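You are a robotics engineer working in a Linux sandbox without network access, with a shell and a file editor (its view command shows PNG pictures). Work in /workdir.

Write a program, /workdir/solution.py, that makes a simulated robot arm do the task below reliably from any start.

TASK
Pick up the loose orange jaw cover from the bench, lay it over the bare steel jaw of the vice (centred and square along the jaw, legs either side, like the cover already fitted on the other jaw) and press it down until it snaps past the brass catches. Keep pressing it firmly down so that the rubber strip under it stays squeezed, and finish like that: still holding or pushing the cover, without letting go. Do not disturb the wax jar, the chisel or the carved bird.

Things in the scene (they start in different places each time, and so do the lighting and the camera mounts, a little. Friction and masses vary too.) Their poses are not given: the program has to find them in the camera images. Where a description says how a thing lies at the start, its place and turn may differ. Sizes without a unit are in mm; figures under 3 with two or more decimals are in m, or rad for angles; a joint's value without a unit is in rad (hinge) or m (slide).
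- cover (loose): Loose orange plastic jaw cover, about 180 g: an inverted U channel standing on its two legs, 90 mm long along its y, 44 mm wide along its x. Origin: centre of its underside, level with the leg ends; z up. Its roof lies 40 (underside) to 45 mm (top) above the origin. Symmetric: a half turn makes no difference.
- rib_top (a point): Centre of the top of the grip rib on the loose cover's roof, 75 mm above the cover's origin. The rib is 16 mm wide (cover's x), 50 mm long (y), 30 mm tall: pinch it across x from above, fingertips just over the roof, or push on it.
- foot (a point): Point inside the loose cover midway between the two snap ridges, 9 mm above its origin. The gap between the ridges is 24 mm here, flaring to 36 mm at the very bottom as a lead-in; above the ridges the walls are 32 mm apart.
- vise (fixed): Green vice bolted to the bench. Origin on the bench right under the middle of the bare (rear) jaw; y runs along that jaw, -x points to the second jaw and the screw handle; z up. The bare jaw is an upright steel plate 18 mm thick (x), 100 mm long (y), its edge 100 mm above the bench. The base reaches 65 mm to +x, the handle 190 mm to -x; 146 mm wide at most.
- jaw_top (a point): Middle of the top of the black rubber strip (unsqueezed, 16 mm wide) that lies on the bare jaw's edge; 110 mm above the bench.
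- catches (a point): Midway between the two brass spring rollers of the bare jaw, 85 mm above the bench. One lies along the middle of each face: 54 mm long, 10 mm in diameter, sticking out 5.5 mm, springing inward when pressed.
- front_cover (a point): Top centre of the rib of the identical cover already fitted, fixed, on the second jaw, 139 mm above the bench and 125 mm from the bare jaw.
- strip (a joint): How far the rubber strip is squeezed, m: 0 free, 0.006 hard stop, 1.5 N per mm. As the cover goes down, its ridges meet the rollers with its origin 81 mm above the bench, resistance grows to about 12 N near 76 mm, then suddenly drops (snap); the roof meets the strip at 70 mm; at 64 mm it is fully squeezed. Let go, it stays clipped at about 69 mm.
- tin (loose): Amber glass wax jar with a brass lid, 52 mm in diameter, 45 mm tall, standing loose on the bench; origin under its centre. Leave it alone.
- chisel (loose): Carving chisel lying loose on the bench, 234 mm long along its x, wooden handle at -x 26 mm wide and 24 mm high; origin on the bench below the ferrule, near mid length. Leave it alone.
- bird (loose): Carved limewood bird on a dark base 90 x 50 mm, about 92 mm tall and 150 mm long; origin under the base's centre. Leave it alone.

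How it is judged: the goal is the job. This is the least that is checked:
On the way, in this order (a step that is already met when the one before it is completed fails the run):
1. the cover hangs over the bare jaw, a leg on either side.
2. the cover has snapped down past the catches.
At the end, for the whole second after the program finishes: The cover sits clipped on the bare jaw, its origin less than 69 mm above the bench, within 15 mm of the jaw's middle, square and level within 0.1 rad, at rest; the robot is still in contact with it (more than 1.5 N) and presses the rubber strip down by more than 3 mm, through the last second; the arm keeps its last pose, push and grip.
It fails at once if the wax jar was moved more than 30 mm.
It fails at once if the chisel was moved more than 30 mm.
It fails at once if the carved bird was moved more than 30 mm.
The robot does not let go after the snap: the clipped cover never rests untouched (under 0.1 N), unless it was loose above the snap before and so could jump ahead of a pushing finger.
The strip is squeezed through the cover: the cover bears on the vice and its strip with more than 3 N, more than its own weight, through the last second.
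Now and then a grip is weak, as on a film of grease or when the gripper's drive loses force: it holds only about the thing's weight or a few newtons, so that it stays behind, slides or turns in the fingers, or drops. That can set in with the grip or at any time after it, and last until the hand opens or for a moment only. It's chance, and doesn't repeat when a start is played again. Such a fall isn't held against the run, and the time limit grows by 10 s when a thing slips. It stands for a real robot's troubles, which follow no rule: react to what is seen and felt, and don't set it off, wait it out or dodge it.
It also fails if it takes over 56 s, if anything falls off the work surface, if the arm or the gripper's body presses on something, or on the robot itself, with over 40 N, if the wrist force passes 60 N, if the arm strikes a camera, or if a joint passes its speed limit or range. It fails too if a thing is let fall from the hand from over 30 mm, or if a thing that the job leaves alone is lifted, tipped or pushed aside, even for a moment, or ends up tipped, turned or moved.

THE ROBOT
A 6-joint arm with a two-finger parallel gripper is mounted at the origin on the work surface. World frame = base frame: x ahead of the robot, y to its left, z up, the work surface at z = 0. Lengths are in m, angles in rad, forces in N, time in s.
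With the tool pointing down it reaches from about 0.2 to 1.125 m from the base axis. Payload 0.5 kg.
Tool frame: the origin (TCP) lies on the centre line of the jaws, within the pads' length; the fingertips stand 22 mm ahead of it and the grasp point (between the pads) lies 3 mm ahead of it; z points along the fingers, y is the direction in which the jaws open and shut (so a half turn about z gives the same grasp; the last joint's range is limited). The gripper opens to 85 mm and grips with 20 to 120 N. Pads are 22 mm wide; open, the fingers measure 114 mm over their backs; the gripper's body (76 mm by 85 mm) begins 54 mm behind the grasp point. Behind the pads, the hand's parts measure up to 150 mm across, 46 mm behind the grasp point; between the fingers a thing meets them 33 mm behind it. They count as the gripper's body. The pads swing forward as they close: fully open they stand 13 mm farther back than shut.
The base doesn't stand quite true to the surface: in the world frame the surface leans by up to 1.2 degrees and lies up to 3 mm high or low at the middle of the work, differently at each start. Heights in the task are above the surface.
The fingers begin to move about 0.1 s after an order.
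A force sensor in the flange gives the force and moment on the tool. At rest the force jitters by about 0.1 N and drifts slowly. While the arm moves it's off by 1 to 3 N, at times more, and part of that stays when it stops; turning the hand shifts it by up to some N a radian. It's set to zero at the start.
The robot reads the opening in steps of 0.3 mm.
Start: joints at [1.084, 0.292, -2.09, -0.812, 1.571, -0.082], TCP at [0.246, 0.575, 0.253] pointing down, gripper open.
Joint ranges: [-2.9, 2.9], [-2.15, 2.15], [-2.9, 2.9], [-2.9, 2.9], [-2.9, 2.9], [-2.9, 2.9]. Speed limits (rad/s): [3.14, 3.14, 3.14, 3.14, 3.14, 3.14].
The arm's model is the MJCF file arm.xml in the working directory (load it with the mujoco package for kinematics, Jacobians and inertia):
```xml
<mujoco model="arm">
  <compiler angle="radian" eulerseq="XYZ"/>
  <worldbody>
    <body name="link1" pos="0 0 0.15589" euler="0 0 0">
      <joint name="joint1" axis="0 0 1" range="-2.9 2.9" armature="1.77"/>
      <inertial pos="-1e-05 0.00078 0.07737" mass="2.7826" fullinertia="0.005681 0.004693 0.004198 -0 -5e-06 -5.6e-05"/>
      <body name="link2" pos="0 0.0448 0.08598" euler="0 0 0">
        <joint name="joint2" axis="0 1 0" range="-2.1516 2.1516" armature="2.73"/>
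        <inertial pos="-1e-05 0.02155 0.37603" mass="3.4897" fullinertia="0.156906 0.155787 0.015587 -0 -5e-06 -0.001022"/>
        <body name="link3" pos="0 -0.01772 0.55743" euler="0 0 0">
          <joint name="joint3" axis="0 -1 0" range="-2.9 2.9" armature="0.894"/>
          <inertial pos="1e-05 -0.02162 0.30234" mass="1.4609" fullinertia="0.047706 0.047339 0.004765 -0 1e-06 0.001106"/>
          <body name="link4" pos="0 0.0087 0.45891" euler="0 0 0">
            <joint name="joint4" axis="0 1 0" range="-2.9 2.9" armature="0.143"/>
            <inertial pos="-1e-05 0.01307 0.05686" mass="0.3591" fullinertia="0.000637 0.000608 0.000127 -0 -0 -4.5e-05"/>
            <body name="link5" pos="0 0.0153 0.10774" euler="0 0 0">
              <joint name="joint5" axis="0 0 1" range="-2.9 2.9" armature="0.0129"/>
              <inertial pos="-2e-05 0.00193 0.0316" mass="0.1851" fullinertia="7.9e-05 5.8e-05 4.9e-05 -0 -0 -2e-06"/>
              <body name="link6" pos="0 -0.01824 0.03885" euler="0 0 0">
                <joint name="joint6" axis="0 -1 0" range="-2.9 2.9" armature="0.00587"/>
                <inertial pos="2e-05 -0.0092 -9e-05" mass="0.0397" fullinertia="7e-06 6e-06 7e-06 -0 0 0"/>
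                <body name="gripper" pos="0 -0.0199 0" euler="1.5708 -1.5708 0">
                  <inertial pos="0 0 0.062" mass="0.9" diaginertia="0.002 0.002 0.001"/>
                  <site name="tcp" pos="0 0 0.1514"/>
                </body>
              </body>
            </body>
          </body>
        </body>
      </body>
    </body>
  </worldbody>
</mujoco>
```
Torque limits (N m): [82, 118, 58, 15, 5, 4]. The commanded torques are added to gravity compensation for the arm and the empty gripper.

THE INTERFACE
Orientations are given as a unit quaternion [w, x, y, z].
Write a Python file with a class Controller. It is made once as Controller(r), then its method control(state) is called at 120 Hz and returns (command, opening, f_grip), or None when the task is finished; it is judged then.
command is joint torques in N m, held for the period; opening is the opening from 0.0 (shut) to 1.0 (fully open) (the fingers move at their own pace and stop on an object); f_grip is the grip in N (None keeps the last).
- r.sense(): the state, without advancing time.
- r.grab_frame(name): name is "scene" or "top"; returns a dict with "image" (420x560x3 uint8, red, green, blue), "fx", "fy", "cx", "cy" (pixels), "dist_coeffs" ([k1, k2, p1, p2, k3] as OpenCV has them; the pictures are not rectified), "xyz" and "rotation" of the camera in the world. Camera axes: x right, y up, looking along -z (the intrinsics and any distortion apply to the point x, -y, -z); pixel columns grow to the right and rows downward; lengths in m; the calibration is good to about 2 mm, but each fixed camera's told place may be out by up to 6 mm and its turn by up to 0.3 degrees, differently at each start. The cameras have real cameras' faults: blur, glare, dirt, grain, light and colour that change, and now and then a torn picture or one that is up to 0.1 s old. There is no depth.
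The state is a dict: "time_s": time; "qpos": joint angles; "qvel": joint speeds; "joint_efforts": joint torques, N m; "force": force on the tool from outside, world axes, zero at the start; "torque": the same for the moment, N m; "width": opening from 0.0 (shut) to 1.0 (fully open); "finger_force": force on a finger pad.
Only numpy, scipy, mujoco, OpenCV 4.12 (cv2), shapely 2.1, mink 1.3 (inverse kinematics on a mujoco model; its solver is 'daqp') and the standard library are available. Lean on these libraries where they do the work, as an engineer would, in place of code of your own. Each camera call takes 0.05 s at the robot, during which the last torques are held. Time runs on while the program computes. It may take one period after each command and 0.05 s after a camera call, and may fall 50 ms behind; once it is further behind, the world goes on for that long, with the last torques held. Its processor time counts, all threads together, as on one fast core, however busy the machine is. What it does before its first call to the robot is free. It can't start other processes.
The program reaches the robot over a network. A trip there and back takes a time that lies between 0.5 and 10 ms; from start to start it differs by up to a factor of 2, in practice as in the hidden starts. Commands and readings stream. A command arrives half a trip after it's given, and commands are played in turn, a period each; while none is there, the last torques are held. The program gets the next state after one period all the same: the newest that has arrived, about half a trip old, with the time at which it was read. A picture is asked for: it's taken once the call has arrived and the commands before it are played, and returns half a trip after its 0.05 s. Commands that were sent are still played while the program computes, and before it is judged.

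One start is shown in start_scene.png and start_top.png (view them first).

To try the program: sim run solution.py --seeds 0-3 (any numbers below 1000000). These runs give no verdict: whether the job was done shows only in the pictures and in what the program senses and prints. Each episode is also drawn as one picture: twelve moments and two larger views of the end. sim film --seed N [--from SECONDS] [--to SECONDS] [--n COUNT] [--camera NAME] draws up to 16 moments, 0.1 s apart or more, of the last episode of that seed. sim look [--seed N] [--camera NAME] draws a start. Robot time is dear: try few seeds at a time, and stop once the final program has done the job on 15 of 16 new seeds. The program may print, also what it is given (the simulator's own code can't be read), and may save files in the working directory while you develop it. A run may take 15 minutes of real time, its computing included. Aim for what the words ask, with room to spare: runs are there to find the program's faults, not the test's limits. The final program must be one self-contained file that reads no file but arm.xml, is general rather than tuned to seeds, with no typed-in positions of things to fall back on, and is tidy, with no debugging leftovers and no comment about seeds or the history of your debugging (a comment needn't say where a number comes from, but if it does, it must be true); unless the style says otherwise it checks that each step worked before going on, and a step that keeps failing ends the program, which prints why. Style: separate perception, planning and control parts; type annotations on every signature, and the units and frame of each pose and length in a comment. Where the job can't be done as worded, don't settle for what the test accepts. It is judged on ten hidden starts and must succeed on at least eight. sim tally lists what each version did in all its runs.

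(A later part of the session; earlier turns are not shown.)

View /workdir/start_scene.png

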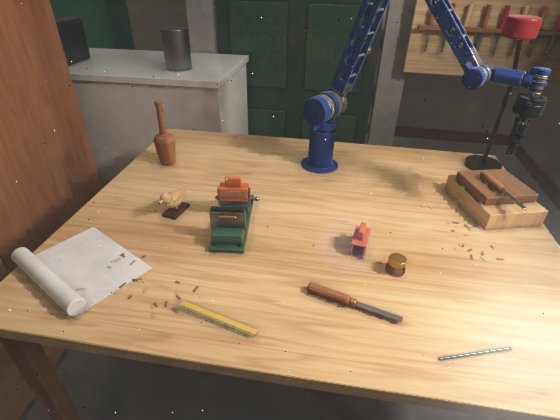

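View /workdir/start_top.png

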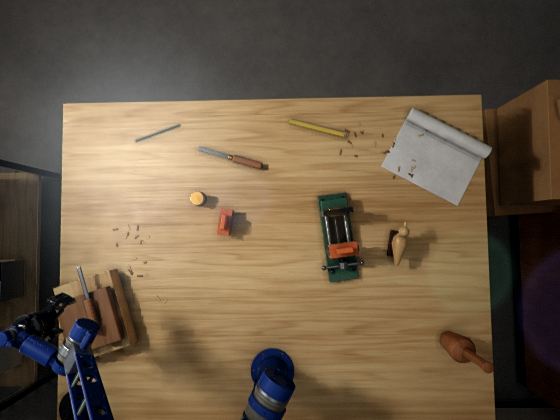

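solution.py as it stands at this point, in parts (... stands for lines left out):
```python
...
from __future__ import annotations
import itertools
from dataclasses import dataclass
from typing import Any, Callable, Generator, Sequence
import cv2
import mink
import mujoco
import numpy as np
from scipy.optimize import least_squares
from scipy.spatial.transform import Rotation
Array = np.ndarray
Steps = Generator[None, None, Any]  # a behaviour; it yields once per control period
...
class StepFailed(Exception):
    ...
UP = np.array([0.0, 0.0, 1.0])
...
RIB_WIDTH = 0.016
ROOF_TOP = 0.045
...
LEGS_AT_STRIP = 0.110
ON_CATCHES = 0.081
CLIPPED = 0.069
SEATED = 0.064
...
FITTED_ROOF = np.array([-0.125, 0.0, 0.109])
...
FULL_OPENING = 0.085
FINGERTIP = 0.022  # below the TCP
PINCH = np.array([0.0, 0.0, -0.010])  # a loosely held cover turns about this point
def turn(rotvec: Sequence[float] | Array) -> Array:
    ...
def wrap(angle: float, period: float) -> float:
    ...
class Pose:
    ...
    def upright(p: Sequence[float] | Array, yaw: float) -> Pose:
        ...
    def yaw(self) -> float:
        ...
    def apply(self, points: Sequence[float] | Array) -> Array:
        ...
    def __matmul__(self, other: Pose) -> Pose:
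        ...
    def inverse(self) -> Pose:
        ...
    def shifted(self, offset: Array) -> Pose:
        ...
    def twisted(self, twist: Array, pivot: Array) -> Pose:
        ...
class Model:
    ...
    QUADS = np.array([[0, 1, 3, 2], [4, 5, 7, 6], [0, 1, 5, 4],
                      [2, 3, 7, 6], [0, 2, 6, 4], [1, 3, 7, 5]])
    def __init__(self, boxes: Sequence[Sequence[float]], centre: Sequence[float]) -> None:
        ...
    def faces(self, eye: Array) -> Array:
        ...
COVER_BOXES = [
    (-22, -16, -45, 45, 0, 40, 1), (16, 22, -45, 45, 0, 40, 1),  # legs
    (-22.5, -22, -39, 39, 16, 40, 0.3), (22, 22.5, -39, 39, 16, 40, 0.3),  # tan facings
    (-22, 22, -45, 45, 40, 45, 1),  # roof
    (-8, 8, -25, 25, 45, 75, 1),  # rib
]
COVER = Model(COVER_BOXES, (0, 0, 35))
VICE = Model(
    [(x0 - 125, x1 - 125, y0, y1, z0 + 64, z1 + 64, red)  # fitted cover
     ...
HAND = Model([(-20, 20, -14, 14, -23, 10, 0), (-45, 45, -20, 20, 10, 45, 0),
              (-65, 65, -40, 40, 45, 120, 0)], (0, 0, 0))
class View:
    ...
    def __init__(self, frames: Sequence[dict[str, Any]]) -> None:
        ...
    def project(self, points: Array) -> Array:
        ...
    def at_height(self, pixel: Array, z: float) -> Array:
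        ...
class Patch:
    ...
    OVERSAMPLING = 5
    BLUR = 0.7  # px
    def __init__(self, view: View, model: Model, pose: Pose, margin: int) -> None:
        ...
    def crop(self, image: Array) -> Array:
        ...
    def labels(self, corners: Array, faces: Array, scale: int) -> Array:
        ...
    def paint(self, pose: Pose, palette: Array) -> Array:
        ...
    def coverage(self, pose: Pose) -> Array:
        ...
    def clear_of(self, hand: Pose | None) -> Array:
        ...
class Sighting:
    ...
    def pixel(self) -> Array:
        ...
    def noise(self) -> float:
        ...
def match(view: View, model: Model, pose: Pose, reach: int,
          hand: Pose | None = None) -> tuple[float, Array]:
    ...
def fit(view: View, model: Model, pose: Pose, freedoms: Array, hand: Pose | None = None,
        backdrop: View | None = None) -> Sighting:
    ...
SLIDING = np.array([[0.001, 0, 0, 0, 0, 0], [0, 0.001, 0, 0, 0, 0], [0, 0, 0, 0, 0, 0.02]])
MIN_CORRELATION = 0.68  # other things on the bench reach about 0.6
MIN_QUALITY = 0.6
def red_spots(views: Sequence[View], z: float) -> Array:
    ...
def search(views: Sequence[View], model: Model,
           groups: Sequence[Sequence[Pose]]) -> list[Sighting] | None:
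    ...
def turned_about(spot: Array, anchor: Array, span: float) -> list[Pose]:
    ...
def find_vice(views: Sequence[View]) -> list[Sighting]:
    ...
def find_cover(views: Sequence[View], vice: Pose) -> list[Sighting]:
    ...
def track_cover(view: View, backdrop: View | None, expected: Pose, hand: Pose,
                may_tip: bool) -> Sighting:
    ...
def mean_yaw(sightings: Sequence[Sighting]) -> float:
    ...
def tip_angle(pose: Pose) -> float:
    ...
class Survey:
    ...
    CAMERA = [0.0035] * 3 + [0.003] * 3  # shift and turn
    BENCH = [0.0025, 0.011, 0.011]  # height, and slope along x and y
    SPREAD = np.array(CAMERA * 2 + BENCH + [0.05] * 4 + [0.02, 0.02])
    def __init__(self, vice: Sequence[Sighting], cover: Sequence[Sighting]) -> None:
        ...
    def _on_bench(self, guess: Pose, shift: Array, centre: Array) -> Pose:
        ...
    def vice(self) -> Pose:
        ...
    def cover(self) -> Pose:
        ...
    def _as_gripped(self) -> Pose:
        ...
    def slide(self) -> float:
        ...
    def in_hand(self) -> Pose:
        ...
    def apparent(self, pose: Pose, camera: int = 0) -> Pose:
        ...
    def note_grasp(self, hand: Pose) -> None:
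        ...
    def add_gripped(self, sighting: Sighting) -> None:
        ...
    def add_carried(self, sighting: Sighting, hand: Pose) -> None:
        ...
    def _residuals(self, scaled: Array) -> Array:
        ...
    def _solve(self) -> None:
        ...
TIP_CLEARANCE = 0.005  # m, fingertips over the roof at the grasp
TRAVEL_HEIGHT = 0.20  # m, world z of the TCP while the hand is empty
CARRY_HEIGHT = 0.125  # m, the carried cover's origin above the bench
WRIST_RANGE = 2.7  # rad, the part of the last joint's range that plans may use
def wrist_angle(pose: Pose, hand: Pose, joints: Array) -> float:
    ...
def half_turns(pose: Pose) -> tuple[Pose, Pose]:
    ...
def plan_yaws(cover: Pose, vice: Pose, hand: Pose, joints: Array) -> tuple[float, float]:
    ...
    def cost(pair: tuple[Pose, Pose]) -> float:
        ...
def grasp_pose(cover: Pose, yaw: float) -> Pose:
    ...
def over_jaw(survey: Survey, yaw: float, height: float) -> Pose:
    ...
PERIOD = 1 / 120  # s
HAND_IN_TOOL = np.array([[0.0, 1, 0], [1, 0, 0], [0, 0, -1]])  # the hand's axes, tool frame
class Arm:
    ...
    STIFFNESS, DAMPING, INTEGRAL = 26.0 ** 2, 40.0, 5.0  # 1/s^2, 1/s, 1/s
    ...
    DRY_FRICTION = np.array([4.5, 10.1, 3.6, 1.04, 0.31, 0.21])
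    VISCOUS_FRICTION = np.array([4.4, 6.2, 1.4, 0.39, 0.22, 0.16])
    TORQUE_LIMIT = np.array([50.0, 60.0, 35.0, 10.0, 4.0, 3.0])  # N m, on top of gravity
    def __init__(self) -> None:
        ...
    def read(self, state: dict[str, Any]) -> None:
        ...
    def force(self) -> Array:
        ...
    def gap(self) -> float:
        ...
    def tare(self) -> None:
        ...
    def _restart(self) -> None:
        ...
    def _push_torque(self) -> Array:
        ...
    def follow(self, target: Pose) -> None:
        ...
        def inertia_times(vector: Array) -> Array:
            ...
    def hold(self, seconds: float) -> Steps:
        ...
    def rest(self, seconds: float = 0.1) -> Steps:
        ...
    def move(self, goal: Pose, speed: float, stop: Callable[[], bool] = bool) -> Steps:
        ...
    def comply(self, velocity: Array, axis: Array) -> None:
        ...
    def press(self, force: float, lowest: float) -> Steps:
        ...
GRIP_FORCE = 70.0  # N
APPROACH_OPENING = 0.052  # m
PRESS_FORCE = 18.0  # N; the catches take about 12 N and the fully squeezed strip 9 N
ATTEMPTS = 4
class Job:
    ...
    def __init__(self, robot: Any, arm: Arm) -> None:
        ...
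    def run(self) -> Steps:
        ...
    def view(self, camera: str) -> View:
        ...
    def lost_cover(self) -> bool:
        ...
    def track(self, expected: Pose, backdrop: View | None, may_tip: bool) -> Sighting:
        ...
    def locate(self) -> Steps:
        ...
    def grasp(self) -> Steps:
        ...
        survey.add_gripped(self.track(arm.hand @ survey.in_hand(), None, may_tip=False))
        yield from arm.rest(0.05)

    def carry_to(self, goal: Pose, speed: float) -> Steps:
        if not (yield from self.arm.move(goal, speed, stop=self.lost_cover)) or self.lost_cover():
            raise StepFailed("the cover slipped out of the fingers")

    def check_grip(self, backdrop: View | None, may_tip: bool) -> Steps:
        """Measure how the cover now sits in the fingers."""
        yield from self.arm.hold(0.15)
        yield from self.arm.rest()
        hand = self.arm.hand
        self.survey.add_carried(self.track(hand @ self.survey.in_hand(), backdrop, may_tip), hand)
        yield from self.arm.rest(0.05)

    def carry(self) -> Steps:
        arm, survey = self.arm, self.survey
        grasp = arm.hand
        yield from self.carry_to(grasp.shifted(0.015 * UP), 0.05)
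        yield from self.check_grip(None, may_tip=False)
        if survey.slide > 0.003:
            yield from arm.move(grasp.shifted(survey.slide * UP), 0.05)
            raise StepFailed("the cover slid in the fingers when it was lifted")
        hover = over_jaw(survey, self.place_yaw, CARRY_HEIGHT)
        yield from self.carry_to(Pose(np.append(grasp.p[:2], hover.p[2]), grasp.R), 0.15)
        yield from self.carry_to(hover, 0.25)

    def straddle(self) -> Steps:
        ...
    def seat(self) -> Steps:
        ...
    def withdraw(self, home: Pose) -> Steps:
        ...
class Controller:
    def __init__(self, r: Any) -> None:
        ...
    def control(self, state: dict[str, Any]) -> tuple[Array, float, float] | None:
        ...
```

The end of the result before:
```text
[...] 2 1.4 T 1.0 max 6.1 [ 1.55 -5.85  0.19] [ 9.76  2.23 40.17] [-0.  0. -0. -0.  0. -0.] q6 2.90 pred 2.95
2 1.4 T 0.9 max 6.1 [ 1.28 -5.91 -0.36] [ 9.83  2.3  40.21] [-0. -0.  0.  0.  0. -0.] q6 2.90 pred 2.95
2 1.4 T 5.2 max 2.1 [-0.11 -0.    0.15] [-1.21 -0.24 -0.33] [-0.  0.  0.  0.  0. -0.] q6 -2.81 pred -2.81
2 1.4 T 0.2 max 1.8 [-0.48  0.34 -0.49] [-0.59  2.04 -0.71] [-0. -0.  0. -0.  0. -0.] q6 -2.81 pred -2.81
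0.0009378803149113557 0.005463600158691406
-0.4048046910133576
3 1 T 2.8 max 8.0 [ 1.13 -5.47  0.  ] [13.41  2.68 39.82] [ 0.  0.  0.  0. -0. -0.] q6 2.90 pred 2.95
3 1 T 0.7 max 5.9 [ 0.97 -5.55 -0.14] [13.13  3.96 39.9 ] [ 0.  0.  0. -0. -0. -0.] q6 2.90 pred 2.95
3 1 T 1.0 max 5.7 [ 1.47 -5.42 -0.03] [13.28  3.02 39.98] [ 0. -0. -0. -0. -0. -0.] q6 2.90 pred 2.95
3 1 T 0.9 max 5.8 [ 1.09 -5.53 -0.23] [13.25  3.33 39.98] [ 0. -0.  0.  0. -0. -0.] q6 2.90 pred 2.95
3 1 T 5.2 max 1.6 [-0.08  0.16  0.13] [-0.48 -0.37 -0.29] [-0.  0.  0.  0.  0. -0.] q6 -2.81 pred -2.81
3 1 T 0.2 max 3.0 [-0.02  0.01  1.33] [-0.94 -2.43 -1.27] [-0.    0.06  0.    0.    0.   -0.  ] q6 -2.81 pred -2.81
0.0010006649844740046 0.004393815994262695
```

```bash
cd /workdir; mkdir -p logs; cat > tail.py <<'E'

import pickle
np.set_printoptions(precision=1,suppress=True,linewidth=200)
_C=Controller
LOG=dict(ticks=[],tracks=[],views=[])
_tc=track_cover
def track_cover(view,backdrop,expected,hand,may_tip):
    rec=dict(view=view.raw,backdrop=backdrop is not None,exp=(expected.p,expected.R),hand=(hand.p,hand.R),may_tip=may_tip);LOG['tracks'].append(rec)
    s=_tc(view,backdrop,expected,hand,may_tip);rec['pose']=(s.pose.p,s.pose.R)
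    print('   track',(s.pose.p-expected.p)*1e3,'tip %.3f q %.2f'%(tip_angle(s.pose),s.quality))
    return s
def _view(self,c):
    raw=[self.robot.grab_frame(c) for _ in range(3)];v=View(raw);v.raw=raw;LOG['views'].append(raw);return v
Job.view=_view
def _wrap(name):
    f=getattr(Job,name)
    def g(self,*a,**k):
        LOG['phase']=name
        r=yield from f(self,*a,**k)
        s=self.survey;v=s.vice();res=s._residuals(s._x/s.SPREAD)
        print('%.1f %s'%(self.arm.state['time_s'],name),'vice',v.p*1e3,'%.0f'%np.degrees(v.yaw),'chi %.1f'%(res@res),*(['cover',s.cover().p*1e3,'%.0f'%np.degrees(s.cover().yaw)] if s._grasp is None else ['inhand',s.in_hand().p*1e3,'slide %.1f'%(s.slide*1e3),'in vice',(v.inverse()@self.arm.hand@s.in_hand()).p*1e3]),'F',self.arm.force,'gap %.1f ff %.0f'%(self.arm.gap*1e3,self.arm.state['finger_force']))
        return r
    setattr(Job,name,g)
for n in('locate','grasp','check_grip','straddle','seat'):_wrap(n)
class Controller(_C):
    def control(self,st):
        o=super().control(st);a=self.arm
        LOG['ticks'].append((st['time_s'],LOG.get('phase'),a.hand.p,a.target.p,a.force,a.gap,st['finger_force'],st['qpos'],a.torque,st['torque']))
        if o is None:
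            k=int(LOG['views'][1][0]['xyz'][0]*1e6);pickle.dump(LOG,open(f'logs/{k}.pkl','wb'));print('log',k)
        return o
E
cat > go.sh <<'E'
cat solution.py tail.py > dev.py; sim run dev.py --seeds $1 | tee last.txt
awk '/^seed [0-9]+:/{s=$2;sub(":","",s)} /^ +log /{print "mv logs/"$2".pkl logs/s"s".pkl"}' last.txt | sh
E
sh go.sh 0-1
```

```text
seed 0: ran (14.94 s, 0.71 s of it while the program computed)
  peaks (forces smoothed over 0.04 s; joint_speed as a share of its limit): {'wrist_N': 22.77, 'joint_speed': 0.53}
  printed:
    1.0 locate vice [674.7 -95.3  -1. ] -17 chi 6.6 cover [588.  414.3   5.1] 16 F [ 0.1 -0.   0.2] gap 85.0 ff 0
       track [-0.1 -0.2  1.2] tip 0.002 q 0.95
    5.5 grasp vice [675.5 -95.1  -1.1] -17 chi 7.1 inhand [  0.   -0.2 -72.2] slide 0.0 in vice [-229.   463.2    6.3] F [0.5 0.5 2.5] gap 14.9 ff 70
       track [-0.1 -0.3  1.4] tip 0.002 q 0.96
    6.3 check_grip vice [675.7 -95.   -1. ] -17 chi 7.3 inhand [  0.   -0.2 -70.8] slide -1.3 in vice [-229.4  462.9   22. ] F [-0.3  0.  -1.9] gap 14.9 ff 70
       track [0.4 0.6 1.7] tip 0.029 q 0.96
    9.6 check_grip vice [675.5 -95.1  -0.5] -17 chi 7.5 inhand [  0.    0.7 -68.7] slide -2.6 in vice [  0.    1.2 126.8] F [ 2.2  0.5 -1.4] gap 14.9 ff 70
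    10.9 straddle vice [675.5 -95.1  -0.5] -17 chi 7.5 inhand [  0.    0.7 -68.7] slide -2.6 in vice [-0.   0.1 91. ] F [0.5 0.2 0.1] gap 14.9 ff 70
       track [-0.3 -0.9  3.1] tip -0.027 q 0.95
    Pressing with 16.7 N; the cover is seen 3.1 mm above its stop, -0.9 mm off centre, tipped by -0.028 rad.
       track [-0.4 -1.1  2.4] tip -0.037 q 0.95
    Pressing with 23.5 N; the cover is seen 2.4 mm above its stop, -1.2 mm off centre, tipped by -0.037 rad.
    13.6 seat vice [675.5 -95.1  -0.5] -17 chi 7.5 inhand [  0.    0.7 -68.7] slide -2.6 in vice [ 0.7  0.2 67.3] F [-1.6 -1.2 23.5] gap 14.9 ff 73
    log 497718
seed 1: ran (13.78 s, 0.67 s of it while the program computed)
  peaks (forces smoothed over 0.04 s; joint_speed as a share of its limit): {'wrist_N': 22.34, 'joint_speed': 0.63}
  printed:
    0.9 locate vice [542.1  79.8   1.4] 15 chi 7.8 cover [672.7 216.4  -2.5] 94 F [0.1 0.1 0.2] gap 85.0 ff 0
       track [0.7 3.3 1.4] tip 0.001 q 0.96
    6.0 grasp vice [543.   76.6   1.5] 15 chi 9.1 inhand [  0.    0.3 -71.9] slide 0.0 in vice [162.6 100.6  -3.5] F [-0.2  0.4  3.2] gap 14.6 ff 70
       track [-0.  -0.1  0.2] tip 0.001 q 0.96
    6.8 check_grip vice [543.   76.6   1.5] 15 chi 9.1 inhand [  0.    0.3 -71.7] slide -0.3 in vice [162.2 100.5  11. ] F [-0.2 -0.1 -2. ] gap 14.6 ff 70
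       track [-0.2  2.8 -0.4] tip -0.026 q 0.97
    9.2 check_grip vice [542.1  76.4   1.5] 15 chi 9.1 inhand [  0.   -2.3 -71.8] slide -0.3 in vice [  0.9   2.6 124.8] F [-1.7  3.6 -1.7] gap 14.6 ff 70
    10.5 straddle vice [542.1  76.4   1.5] 15 chi 9.1 inhand [  0.   -2.3 -71.8] slide -0.3 in vice [ 0.1  0.2 91. ] F [0.3 0.  0.3] gap 14.6 ff 70
       track [-0.   2.2 -0.4] tip -0.006 q 0.99
    Pressing with 19.0 N; the cover is seen -0.3 mm above its stop, -2.1 mm off centre, tipped by -0.007 rad.
    12.5 seat vice [542.1  76.4   1.5] 15 chi 9.1 inhand [  0.   -2.3 -71.8] slide -0.3 in vice [ 0.2 -0.2 62.9] F [ 3.5 -1.2 19. ] gap 14.6 ff 72
    log 500737
seed 0 drawn, picture: /workdir/pics/film_28_0.png
seed 1 drawn, picture: /workdir/pics/film_28_1.png
2 run
```

View /workdir/pics/film_28_0.png

```bash
cd /workdir; cat > tr.py <<'E'
import pickle,sys,numpy as np
np.set_printoptions(precision=1,suppress=True,linewidth=200)
L=pickle.load(open(f'logs/s{sys.argv[1]}.pkl','rb'));a,b,n=map(float,sys.argv[2:5])
for t in L['ticks'][::int(n)]:
    if a<t[0]<b: print('%.2f'%t[0],t[1],t[2]*1e3,(t[3]-t[2])*1e3,t[4],'%.1f %.0f'%(t[5]*1e3,t[6]),t[8])
E
python tr.py 0 10.8 14 6; python tr.py 1 4.5 6.3 10; python tr.py 1 10.5 14 6
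cat > vt.py <<'E'
from solution import *
import pickle,sys
rows=[]
for s in sys.argv[1:]:
    L=pickle.load(open(f'logs/s{s}.pkl','rb'));row=[]
    for t in L['tracks'][-5:]:
        v=View(t['view']);p=Pose(*t.get('pose',t['exp']));u=v.project(p.apply(COVER.centre))[0].astype(int)-35
        im=cv2.resize(v.image[u[1]:u[1]+70,u[0]:u[0]+70],None,fx=5,fy=5,interpolation=cv2.INTER_CUBIC).clip(0,255).astype(np.uint8)
        for m,q,c in((COVER,p,(0,255,0)),(HAND,Pose(*t['hand']),(0,0,255))):
            px=((v.project(q.apply(m.corners))-u+.5)*5-.5).round().astype(np.int32)
            if m is COVER:
                for k in (0,1,2,3,12,13,14,15,*range(32,40)): cv2.circle(im,tuple(map(int,px[k])),1,c,-1)
            else: cv2.polylines(im,[cv2.convexHull(px[i:i+8]) for i in (0,8,16)],True,c)
        row.append(im)
    rows.append(np.hstack(row+[np.zeros_like(im)]*(5-len(row))))
cv2.imwrite('v.png',np.vstack(rows)[...,::-1])
E
python vt.py 0 1
```

View /workdir/v.png

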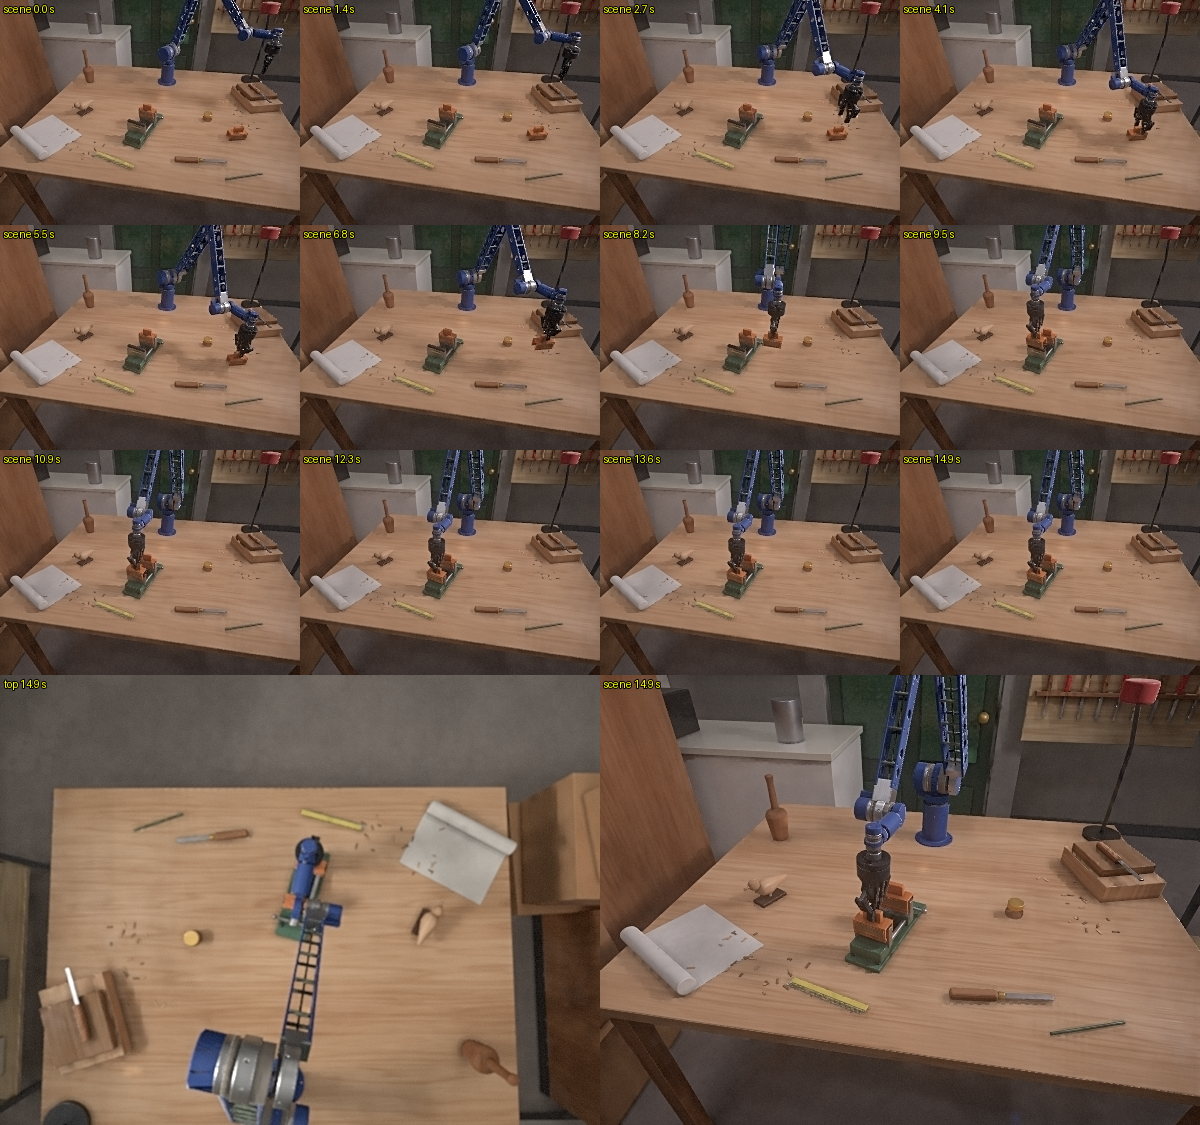

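```text
10.82 check_grip [676.  -93.7 162. ] [-0.  -0.  -0.3] [ 0.  -0.2  0.1] 14.9 70 [ 4.   9.8 -2.8 -1.3 -0.3  0.2]
10.88 check_grip [675.9 -93.7 160.4] [-0.  -0.1 -0.2] [0.1 0.1 0.1] 14.9 70 [ 4.3  9.7 -2.8 -1.3 -0.3  0.2]
10.93 seat [675.9 -93.6 159. ] [-0.  -0.1  0.1] [ 0.6  0.2 -0.3] 14.9 70 [ 4.2  8.5 -1.6 -1.  -0.3  0.2]
10.97 seat [676.2 -93.7 158.6] [-0.3 -0.  -0.6] [0.6 0.2 0.3] 14.9 70 [ 4.  13.  -4.6 -1.1 -0.3  0.2]
11.03 seat [676.  -93.6 157. ] [-0.1 -0.1 -0.3] [ 0.4  0.1 -0.2] 14.9 70 [ 4.1  9.4 -2.6 -1.3 -0.3  0.2]
11.07 seat [675.9 -93.6 155.4] [ 0.  -0.1 -0.2] [ 0.2  0.2 -0.4] 14.9 70 [ 4.4  9.7 -2.8 -1.3 -0.3  0.2]
11.12 seat [676.  -93.7 154. ] [-0.1 -0.  -0.3] [ 0.3 -0.2 -0.2] 14.9 70 [ 4.3 10.1 -3.4 -1.  -0.3  0.2]
11.18 seat [676.5 -93.8 153.1] [-0.6  0.  -0.9] [-1.1  0.   3.4] 14.9 71 [ 4.3 13.2 -4.2 -0.7 -0.3  0.2]
11.22 seat [676.8 -93.8 152.2] [-0.9  0.1 -1.4] [-1.3  0.6  7. ] 14.9 71 [ 4.4 15.3 -5.5 -0.2 -0.3  0.2]
11.28 seat [676.6 -93.7 150.9] [-0.7  0.  -1.2] [-1.2  0.7  8.3] 14.9 71 [ 4.  15.6 -5.6 -0.1 -0.3  0.2]
11.32 seat [676.  -93.6 148.8] [-0.1 -0.1 -0.2] [0.5 0.2 5. ] 14.9 71 [ 4.1 12.7 -5.  -0.3 -0.2  0.2]
11.38 seat [675.9 -93.7 147. ] [ 0.  -0.1  0.3] [ 1.8 -0.7  2.8] 14.9 70 [ 4.4 11.1 -4.7 -0.4 -0.2  0.2]
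11.43 seat [675.5 -93.5 144.9] [ 0.5 -0.2  1. ] [ 3.1 -1.2 -2.8] 14.9 69 [ 4.5  6.9 -1.6 -1.2 -0.3  0.2]
11.47 seat [675.9 -93.7 143.5] [ 0.4 -0.1  0.9] [ 4.8 -1.4 -6.1] 14.9 69 [ 4.2  6.1  1.  -0.9 -0.3  0.2]
11.53 seat [676.5 -93.8 142.7] [-0.  -0.1  0.2] [ 3.1 -0.7 -3.6] 14.9 70 [ 4.1  8.2 -2.8 -0.9 -0.3  0.2]
11.57 seat [676.5 -93.7 141.8] [-0.  -0.1 -0.4] [0.4 0.2 0.7] 14.9 70 [ 3.8 11.8 -3.1 -1.1 -0.3  0.2]
11.62 seat [676.5 -93.7 140.7] [-0.1 -0.1 -0.8] [-0.5  0.2  2.6] 14.9 70 [ 3.8 12.8 -3.8 -0.9 -0.3  0.2]
11.68 seat [676.5 -93.7 139.3] [-0.1 -0.1 -0.8] [-0.8 -0.2  4.4] 14.9 71 [ 4.  12.8 -4.  -0.7 -0.3  0.2]
11.72 seat [676.5 -93.7 137.9] [-0.1 -0.1 -0.8] [-1.  -0.1  6.2] 14.9 71 [ 4.  13.8 -4.4 -0.5 -0.3  0.2]
11.78 seat [676.5 -93.7 136.6] [-0.1 -0.1 -0.7] [-1.1 -0.2  7.9] 14.9 71 [ 4.2 14.6 -5.1 -0.2 -0.3  0.2]
11.82 seat [676.7 -93.8 135.8] [-0.3 -0.  -0.9] [-3.6 -0.2 14. ] 14.9 72 [ 4.4 17.8 -7.   0.3 -0.3  0.2]
11.88 seat [676.6 -93.8 135.7] [-0.4 -0.  -1.2] [-4.1 -0.5 19.3] 14.9 73 [ 4.8 23.2 -7.7  1.7 -0.2  0.2]
11.93 seat [676.6 -93.8 135.6] [-0.4  0.  -1.1] [-2.6 -0.7 20.5] 14.9 73 [ 4.6 23.  -8.1  3.3 -0.2  0.2]
11.97 seat [676.6 -93.8 135.6] [-0.4 -0.  -0.8] [-2.3 -0.7 21.7] 14.9 73 [ 4.6 16.4 -8.2  3.5 -0.2  0.2]
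12.03 seat [676.6 -93.8 135.6] [-0.4 -0.  -0.5] [-1.4 -0.9 22.1] 14.9 73 [ 4.6 10.4 -8.   3.8 -0.2  0.2]
12.07 seat [676.5 -93.8 135.6] [-0.4  0.  -0.1] [-1.2 -0.9 22.4] 14.9 73 [ 4.5  7.4 -7.2  3.9 -0.2  0.2]
12.12 seat [676.5 -93.8 135.6] [-0.4  0.   0.3] [-1.1 -1.  22.4] 14.9 73 [ 4.7  4.4 -6.4  4.  -0.2  0.2]
12.18 seat [676.5 -93.8 135.6] [-0.4  0.   0.7] [-1.1 -1.  22.3] 14.9 73 [ 4.8  3.  -6.   4.  -0.2  0.2]
12.22 seat [676.4 -93.7 135.8] [-0.3 -0.   1. ] [ 1.3 -1.  19.2] 14.9 73 [ 4.9  2.5 -5.8  3.9 -0.2  0.2]
12.28 seat [676.4 -93.7 135.8] [-0.2 -0.1  1.1] [ 3.1 -1.4 17. ] 14.9 72 [ 4.8  1.6 -4.7  4.  -0.3  0.2]
12.32 seat [676.4 -93.7 135.8] [-0.1 -0.1  1. ] [ 2.7 -1.1 16.6] 14.9 72 [ 4.9  1.2 -4.8  3.8 -0.3  0.2]
12.38 seat [676.4 -93.7 135.8] [-0.  -0.1  0.9] [ 2.6 -1.1 16.4] 14.9 72 [ 4.8  1.9 -4.7  3.7 -0.3  0.2]
12.43 seat [676.4 -93.7 135.8] [ 0.1 -0.1  0.8] [ 2.4 -1.  16.4] 14.9 72 [ 4.8  2.8 -4.4  3.7 -0.3  0.2]
12.47 seat [676.4 -93.7 135.8] [ 0.1 -0.1  0.6] [ 2.3 -0.9 16.7] 14.9 72 [ 0.  11.3 -6.5  2.4  0.1  0. ]
12.53 seat [676.5 -93.7 135.8] [ 0.  -0.1  0.6] [ 2.5 -1.1 16.5] 14.9 72 [ 0.  11.3 -6.5  2.4  0.1  0. ]
12.57 seat [676.4 -93.7 135.8] [ 0.1 -0.1  0.6] [ 2.4 -1.1 16.6] 14.9 72 [ 0.  11.3 -6.5  2.4  0.1  0. ]
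12.62 seat [676.4 -93.7 135.8] [ 0.1 -0.1  0.6] [ 2.5 -1.2 16.7] 14.9 72 [ 0.  11.3 -6.5  2.4  0.1  0. ]
12.68 seat [676.4 -93.8 135.8] [0. 0. 0.] [ 2.4 -1.1 16.7] 14.9 72 [ 0.  11.3 -6.5  2.4  0.1  0. ]
12.88 seat [676.4 -93.7 135.8] [ 0. -0. -0.] [ 2.4 -1.  16.7] 14.9 72 [-0.  17.8 -5.7  2.1  0.1 -0. ]
12.93 seat [676.4 -93.8 135.8] [ 0.  -0.  -0.3] [ 2.1 -1.  16.8] 14.9 72 [ 0.  22.2 -7.4  1.6  0.1 -0. ]
12.98 seat [676.6 -93.8 135.6] [-0.1  0.  -0.5] [-0.2 -0.9 20.1] 14.9 73 [ 0.  22.7 -8.1  1.9  0.1  0. ]
13.03 seat [676.6 -93.8 135.6] [-0.1  0.  -0.7] [-1.8 -0.8 22.7] 14.9 73 [-0.3 24.3 -8.7  2.4  0.1  0. ]
13.08 seat [676.6 -93.8 135.5] [-0.1  0.  -0.6] [-2.1 -0.7 23.2] 14.9 73 [-0.2 23.8 -9.   3.1  0.1  0. ]
13.13 seat [676.6 -93.8 135.5] [-0.1  0.  -0.6] [-2.3 -0.8 23.4] 14.9 73 [-0.2 22.6 -9.1  3.5  0.1  0. ]
13.18 seat [676.6 -93.8 135.6] [-0.1  0.  -0.5] [-2.3 -0.9 23.3] 14.9 73 [-0.2 20.1 -8.9  3.8  0.1  0. ]
13.23 seat [676.6 -93.8 135.5] [-0.1  0.  -0.3] [-2.1 -1.  23.4] 14.9 73 [-0.1 18.  -9.   3.8  0.1  0. ]
13.28 seat [676.6 -93.8 135.5] [-0.1  0.  -0.3] [-1.7 -1.2 23.5] 14.9 73 [ 0.  15.  -8.5  3.2  0.1  0. ]
13.33 seat [676.6 -93.8 135.6] [-0.1  0.  -0.3] [-1.7 -1.2 23.4] 14.9 73 [ 0.  15.  -8.5  3.2  0.1  0. ]
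13.38 seat [676.6 -93.8 135.6] [-0.1  0.  -0.3] [-1.6 -1.1 23.5] 14.9 73 [ 0.  15.  -8.5  3.2  0.1  0. ]
13.43 seat [676.6 -93.8 135.5] [-0.1 -0.  -0.3] [-1.7 -1.2 23.6] 14.9 73 [ 0.  15.  -8.5  3.2  0.1  0. ]
13.63 seat [676.6 -93.8 135.6] [-0. -0. -0.] [-1.7 -1.1 23.6] 14.9 73 [ 0.  15.  -8.5  3.2  0.1  0. ]
4.52 grasp [672.9 216.5  70.4] [-0.2 -0.1 -0.3] [ 0.  -0.4 -0.1] 52.0 0 [-3.4  9.1 -3.2 -1.  -0.1  0.2]
4.60 grasp [672.9 216.5  69.7] [-0.2 -0.1 -0.2] [ 0.  -0.3 -0.4] 52.0 0 [-3.7  8.  -3.2 -0.9 -0.1  0.2]
4.68 grasp [672.9 216.5  69.7] [-0.2 -0.1 -0.3] [-0.2 -0.4 -0.2] 52.0 0 [-3.6  5.8 -3.6 -0.7 -0.1  0.2]
4.77 grasp [673.  216.5  69.8] [-0.2 -0.1 -0.3] [ 0.  -0.2 -0.2] 52.0 0 [-3.7  6.1 -3.4 -0.7 -0.1  0.2]
4.85 grasp [672.8 216.5  69.7] [-0.1 -0.1 -0.2] [ 0.1 -0.2 -0.1] 52.0 0 [-3.9  7.1 -3.3 -0.7 -0.1  0.2]
4.93 grasp [672.8 216.5  69.7] [-0.1 -0.1 -0.2] [-0.  -0.3  0. ] 49.5 0 [-3.7  7.3 -3.4 -0.7 -0.1  0.2]
5.02 grasp [672.8 216.5  69.7] [-0.1 -0.1 -0.2] [-0.1 -0.5 -0.1] 37.6 0 [-3.8  7.9 -3.6 -0.7 -0.1  0.2]
5.10 grasp [672.8 216.5  69.7] [-0.1 -0.1 -0.2] [-0.1 -0.3 -0.1] 25.2 0 [-3.8  8.5 -3.7 -0.8 -0.1  0.2]
5.18 grasp [673.  216.6  69.9] [-0.2 -0.2 -0.4] [-0.4 -0.2  2.1] 14.6 70 [-4.6 10.4 -4.5 -0.5 -0.   0.2]
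5.27 grasp [673.  216.5  69.9] [-0.3 -0.1 -0.2] [-0.3  0.5  3.2] 14.6 70 [-4.3  2.4 -4.4  0.2 -0.1  0.2]
5.35 grasp [673.  216.5  69.9] [-0.2 -0.1 -0. ] [-0.1  0.4  3.1] 14.6 70 [-4.6 -0.7 -4.6  0.4 -0.1  0.2]
5.43 grasp [673.  216.5  69.9] [-0.2 -0.1  0.2] [0.  0.3 3.2] 14.6 70 [-4.6 -3.7 -4.5  0.6 -0.1  0.2]
5.52 grasp [673.  216.5  69.9] [-0.2 -0.1  0.4] [0.  0.2 3.2] 14.6 70 [-4.6 -6.3 -4.5  0.7 -0.1  0.2]
5.60 grasp [673.  216.5  69.9] [-0.3 -0.1  0.6] [-0.1  0.4  3.3] 14.6 70 [-4.3 -9.2 -4.5  0.7 -0.   0.2]
5.68 grasp [673.  216.5  69.9] [-0.2 -0.1  0.6] [-0.1  0.4  3.3] 14.6 70 [-0.  0. -0.  0.  0. -0.]
5.97 grasp [673.  216.5  69.9] [ 0. -0.  0.] [-0.2  0.4  3.2] 14.6 70 [-0.2 -6.   0.3  0.5  0.   0. ]
6.06 grasp [672.7 216.4  71.7] [0.3 0.1 1.3] [-0.  -0.5 -2.5] 14.6 70 [  0.4 -20.8   4.7   0.8   0.    0. ]
6.14 grasp [672.7 216.4  79.4] [0.3 0.1 1. ] [-0.1  0.1 -2.1] 14.6 70 [ 0.1 -8.   3.6  0.9  0.  -0. ]
6.22 grasp [672.8 216.4  84.2] [0.2 0.1 0.5] [-0.2  0.  -0.9] 14.6 70 [-0.  -4.8  2.6  0.8  0.   0. ]
10.53 seat [542.2  76.1 164. ] [ 0.  -0.1 -0.2] [-0.2 -0.2 -0.4] 14.6 70 [ 4.2 14.2 -2.7 -1.6 -0.3  0.2]
10.58 seat [542.3  76.1 162.8] [-0.1 -0.1 -0.4] [ 0.3 -0.2  0.3] 14.6 70 [ 4.4 10.4 -2.6 -1.3 -0.3  0.2]
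10.63 seat [542.2  76.1 161.2] [ 0.  -0.1 -0.2] [ 0.4 -0.2 -0.2] 14.6 70 [ 4.5  9.6 -2.7 -1.3 -0.3  0.2]
10.68 seat [542.2  76.1 159.7] [ 0.  -0.1 -0.2] [-0.  -0.3  0.1] 14.6 70 [ 4.7  9.7 -2.7 -1.3 -0.3  0.2]
10.73 seat [542.2  76.1 158.3] [ 0.  -0.2 -0.2] [ 0.1 -0.3  0. ] 14.6 70 [ 4.5  9.7 -2.7 -1.3 -0.3  0.2]
10.78 seat [542.2  76.1 156.8] [ 0.  -0.1 -0.2] [ 0.1  0.  -0. ] 14.6 70 [ 4.7  9.5 -2.8 -1.3 -0.3  0.2]
10.83 seat [542.1  76.  155.3] [ 0.1 -0.1 -0.2] [-1.  -0.   1.3] 14.6 70 [ 4.7 10.4 -2.3 -1.5 -0.2  0.2]
10.88 seat [541.4  75.8 153.4] [0.8 0.2 0.1] [-2.8 -1.   3.7] 14.6 71 [ 4.4 11.2 -1.4 -1.7 -0.1  0.2]
10.93 seat [541.9  75.8 152.5] [ 0.3  0.1 -0.3] [-2.5 -0.6  6.8] 14.6 71 [ 4.3 12.5 -3.7 -0.8 -0.1  0.2]
10.98 seat [542.1  75.8 151.6] [-0.   0.  -0.5] [-2.6 -0.6  9.6] 14.6 71 [ 4.1 13.8 -4.3 -0.4 -0.   0.2]
11.03 seat [541.8  75.8 150.3] [ 0.2  0.1 -0.2] [-2.2 -0.6  9.2] 14.6 71 [ 4.3 14.  -3.7 -0.5 -0.   0.2]
11.08 seat [541.5  75.8 148.9] [0.5 0.1 0.3] [-1.3 -0.5  6.5] 14.6 70 [ 4.3 12.3 -3.8 -0.9 -0.   0.2]
11.13 seat [541.1  75.8 147.1] [0.9 0.1 1. ] [ 0.3 -0.3  1.3] 14.6 70 [ 4.4  9.3 -2.8 -1.4 -0.1  0.2]
11.18 seat [540.8  75.8 145.3] [1.2 0.1 1.3] [ 1.4 -0.2 -4.2] 14.6 69 [ 4.5  5.6 -1.4 -2.  -0.1  0.2]
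11.23 seat [541.1  75.9 144. ] [0.9 0.  1.1] [ 1.3  0.3 -6.5] 14.6 69 [ 4.1  6.  -1.8 -2.1 -0.1  0.2]
11.28 seat [541.6  75.8 143.4] [0.4 0.1 0.2] [-0.8 -0.5 -2.3] 14.6 70 [ 4.4  9.5 -1.5 -1.8 -0.1  0.2]
11.33 seat [542.2  75.9 142.6] [-0.2  0.  -0.5] [-0.9 -0.3 -0.5] 14.6 70 [ 4.4 10.3 -2.4 -1.5 -0.1  0.2]
11.38 seat [542.5  75.9 141.6] [-0.5 -0.  -0.9] [-1.5 -0.2  1.8] 14.6 70 [ 4.2 11.1 -1.8 -1.5 -0.1  0.2]
11.43 seat [542.5  75.9 140.1] [-0.5 -0.  -1. ] [-2.2 -0.5  3.2] 14.6 70 [ 3.9 11.6 -2.7 -1.3 -0.1  0.2]
11.48 seat [542.5  75.9 138.6] [-0.5 -0.  -1. ] [-2.2 -0.9  5.2] 14.6 70 [ 4.1 12.1 -3.1 -1.  -0.1  0.2]
11.53 seat [542.5  75.9 137.3] [-0.5 -0.  -0.9] [-2.1 -1.2  7. ] 14.6 71 [ 4.3 12.6 -3.5 -0.7 -0.1  0.2]
11.58 seat [542.5  75.8 136.2] [-0.6  0.  -0.9] [-3.9 -1.3 13. ] 14.6 73 [ 3.4 13.  -5.2 -0.1 -0.1  0.1]
11.63 seat [542.3  75.8 136.2] [-0.9 -0.1 -1.3] [-5.3 -1.5 21.6] 14.6 73 [ 2.3 16.7 -5.7  2.5 -0.   0.1]
11.68 seat [542.3  75.8 136.2] [-1.  -0.2 -1.1] [-2.6 -1.5 22.3] 14.6 73 [ 2.7  6.5 -7.4  3.5  0.   0.1]
11.73 seat [542.3  75.8 136.1] [-1.  -0.2 -0.7] [-1.6 -1.4 23. ] 14.6 73 [ 3.   2.4 -6.4  3.7  0.   0.1]
11.78 seat [542.3  75.8 136.2] [-1.1 -0.2 -0.2] [-0.8 -1.2 23.5] 14.6 73 [ 2.7 -0.1 -5.8  3.9 -0.   0.1]
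11.83 seat [542.2  75.8 136.3] [-1.  -0.2  0.1] [ 2.2 -1.1 18.7] 14.6 72 [ 2.7  0.  -6.3  3.8 -0.   0.1]
11.88 seat [542.2  75.8 136.3] [-0.8 -0.1  0.2] [ 4.3 -0.9 16.5] 14.6 72 [ 3.6  0.6 -4.2  4.  -0.   0.2]
11.93 seat [542.2  75.8 136.3] [-0.7 -0.1  0.2] [ 3.9 -1.  16.7] 14.6 72 [ 3.6  2.8 -4.   3.9 -0.   0.2]
11.98 seat [542.3  75.8 136.3] [-0.6 -0.1  0.1] [ 3.6 -1.1 17. ] 14.6 72 [ 4.   4.2 -4.1  3.9 -0.   0.2]
12.03 seat [542.3  75.8 136.2] [-0.5 -0.   0. ] [ 3.6 -1.2 17.8] 14.6 72 [ 4.3  4.5 -4.3  4.  -0.   0.2]
12.08 seat [542.3  75.8 136.2] [-0.4 -0.  -0. ] [ 3.5 -1.2 18.6] 14.6 72 [-0.   9.6 -5.6  2.6  0.1 -0. ]
12.13 seat [542.3  75.8 136.2] [-0.4  0.  -0. ] [ 3.5 -1.2 18.8] 14.6 72 [-0.   9.6 -5.6  2.6  0.1 -0. ]
12.18 seat [542.3  75.8 136.2] [-0.4 -0.  -0. ] [ 3.4 -1.1 18.8] 14.6 72 [-0.   9.6 -5.6  2.6  0.1 -0. ]
12.23 seat [542.3  75.8 136.2] [-0.4 -0.  -0. ] [ 3.5 -1.1 18.9] 14.6 72 [-0.   9.6 -5.6  2.6  0.1 -0. ]
12.28 seat [542.3  75.9 136.2] [0. 0. 0.] [ 3.6 -1.1 18.9] 14.6 72 [-0.   9.6 -5.6  2.6  0.1 -0. ]
12.48 seat [542.3  75.8 136.2] [0. 0. 0.] [ 3.5 -1.2 19. ] 14.6 72 [-0.   9.6 -5.6  2.6  0.1 -0. ]
```

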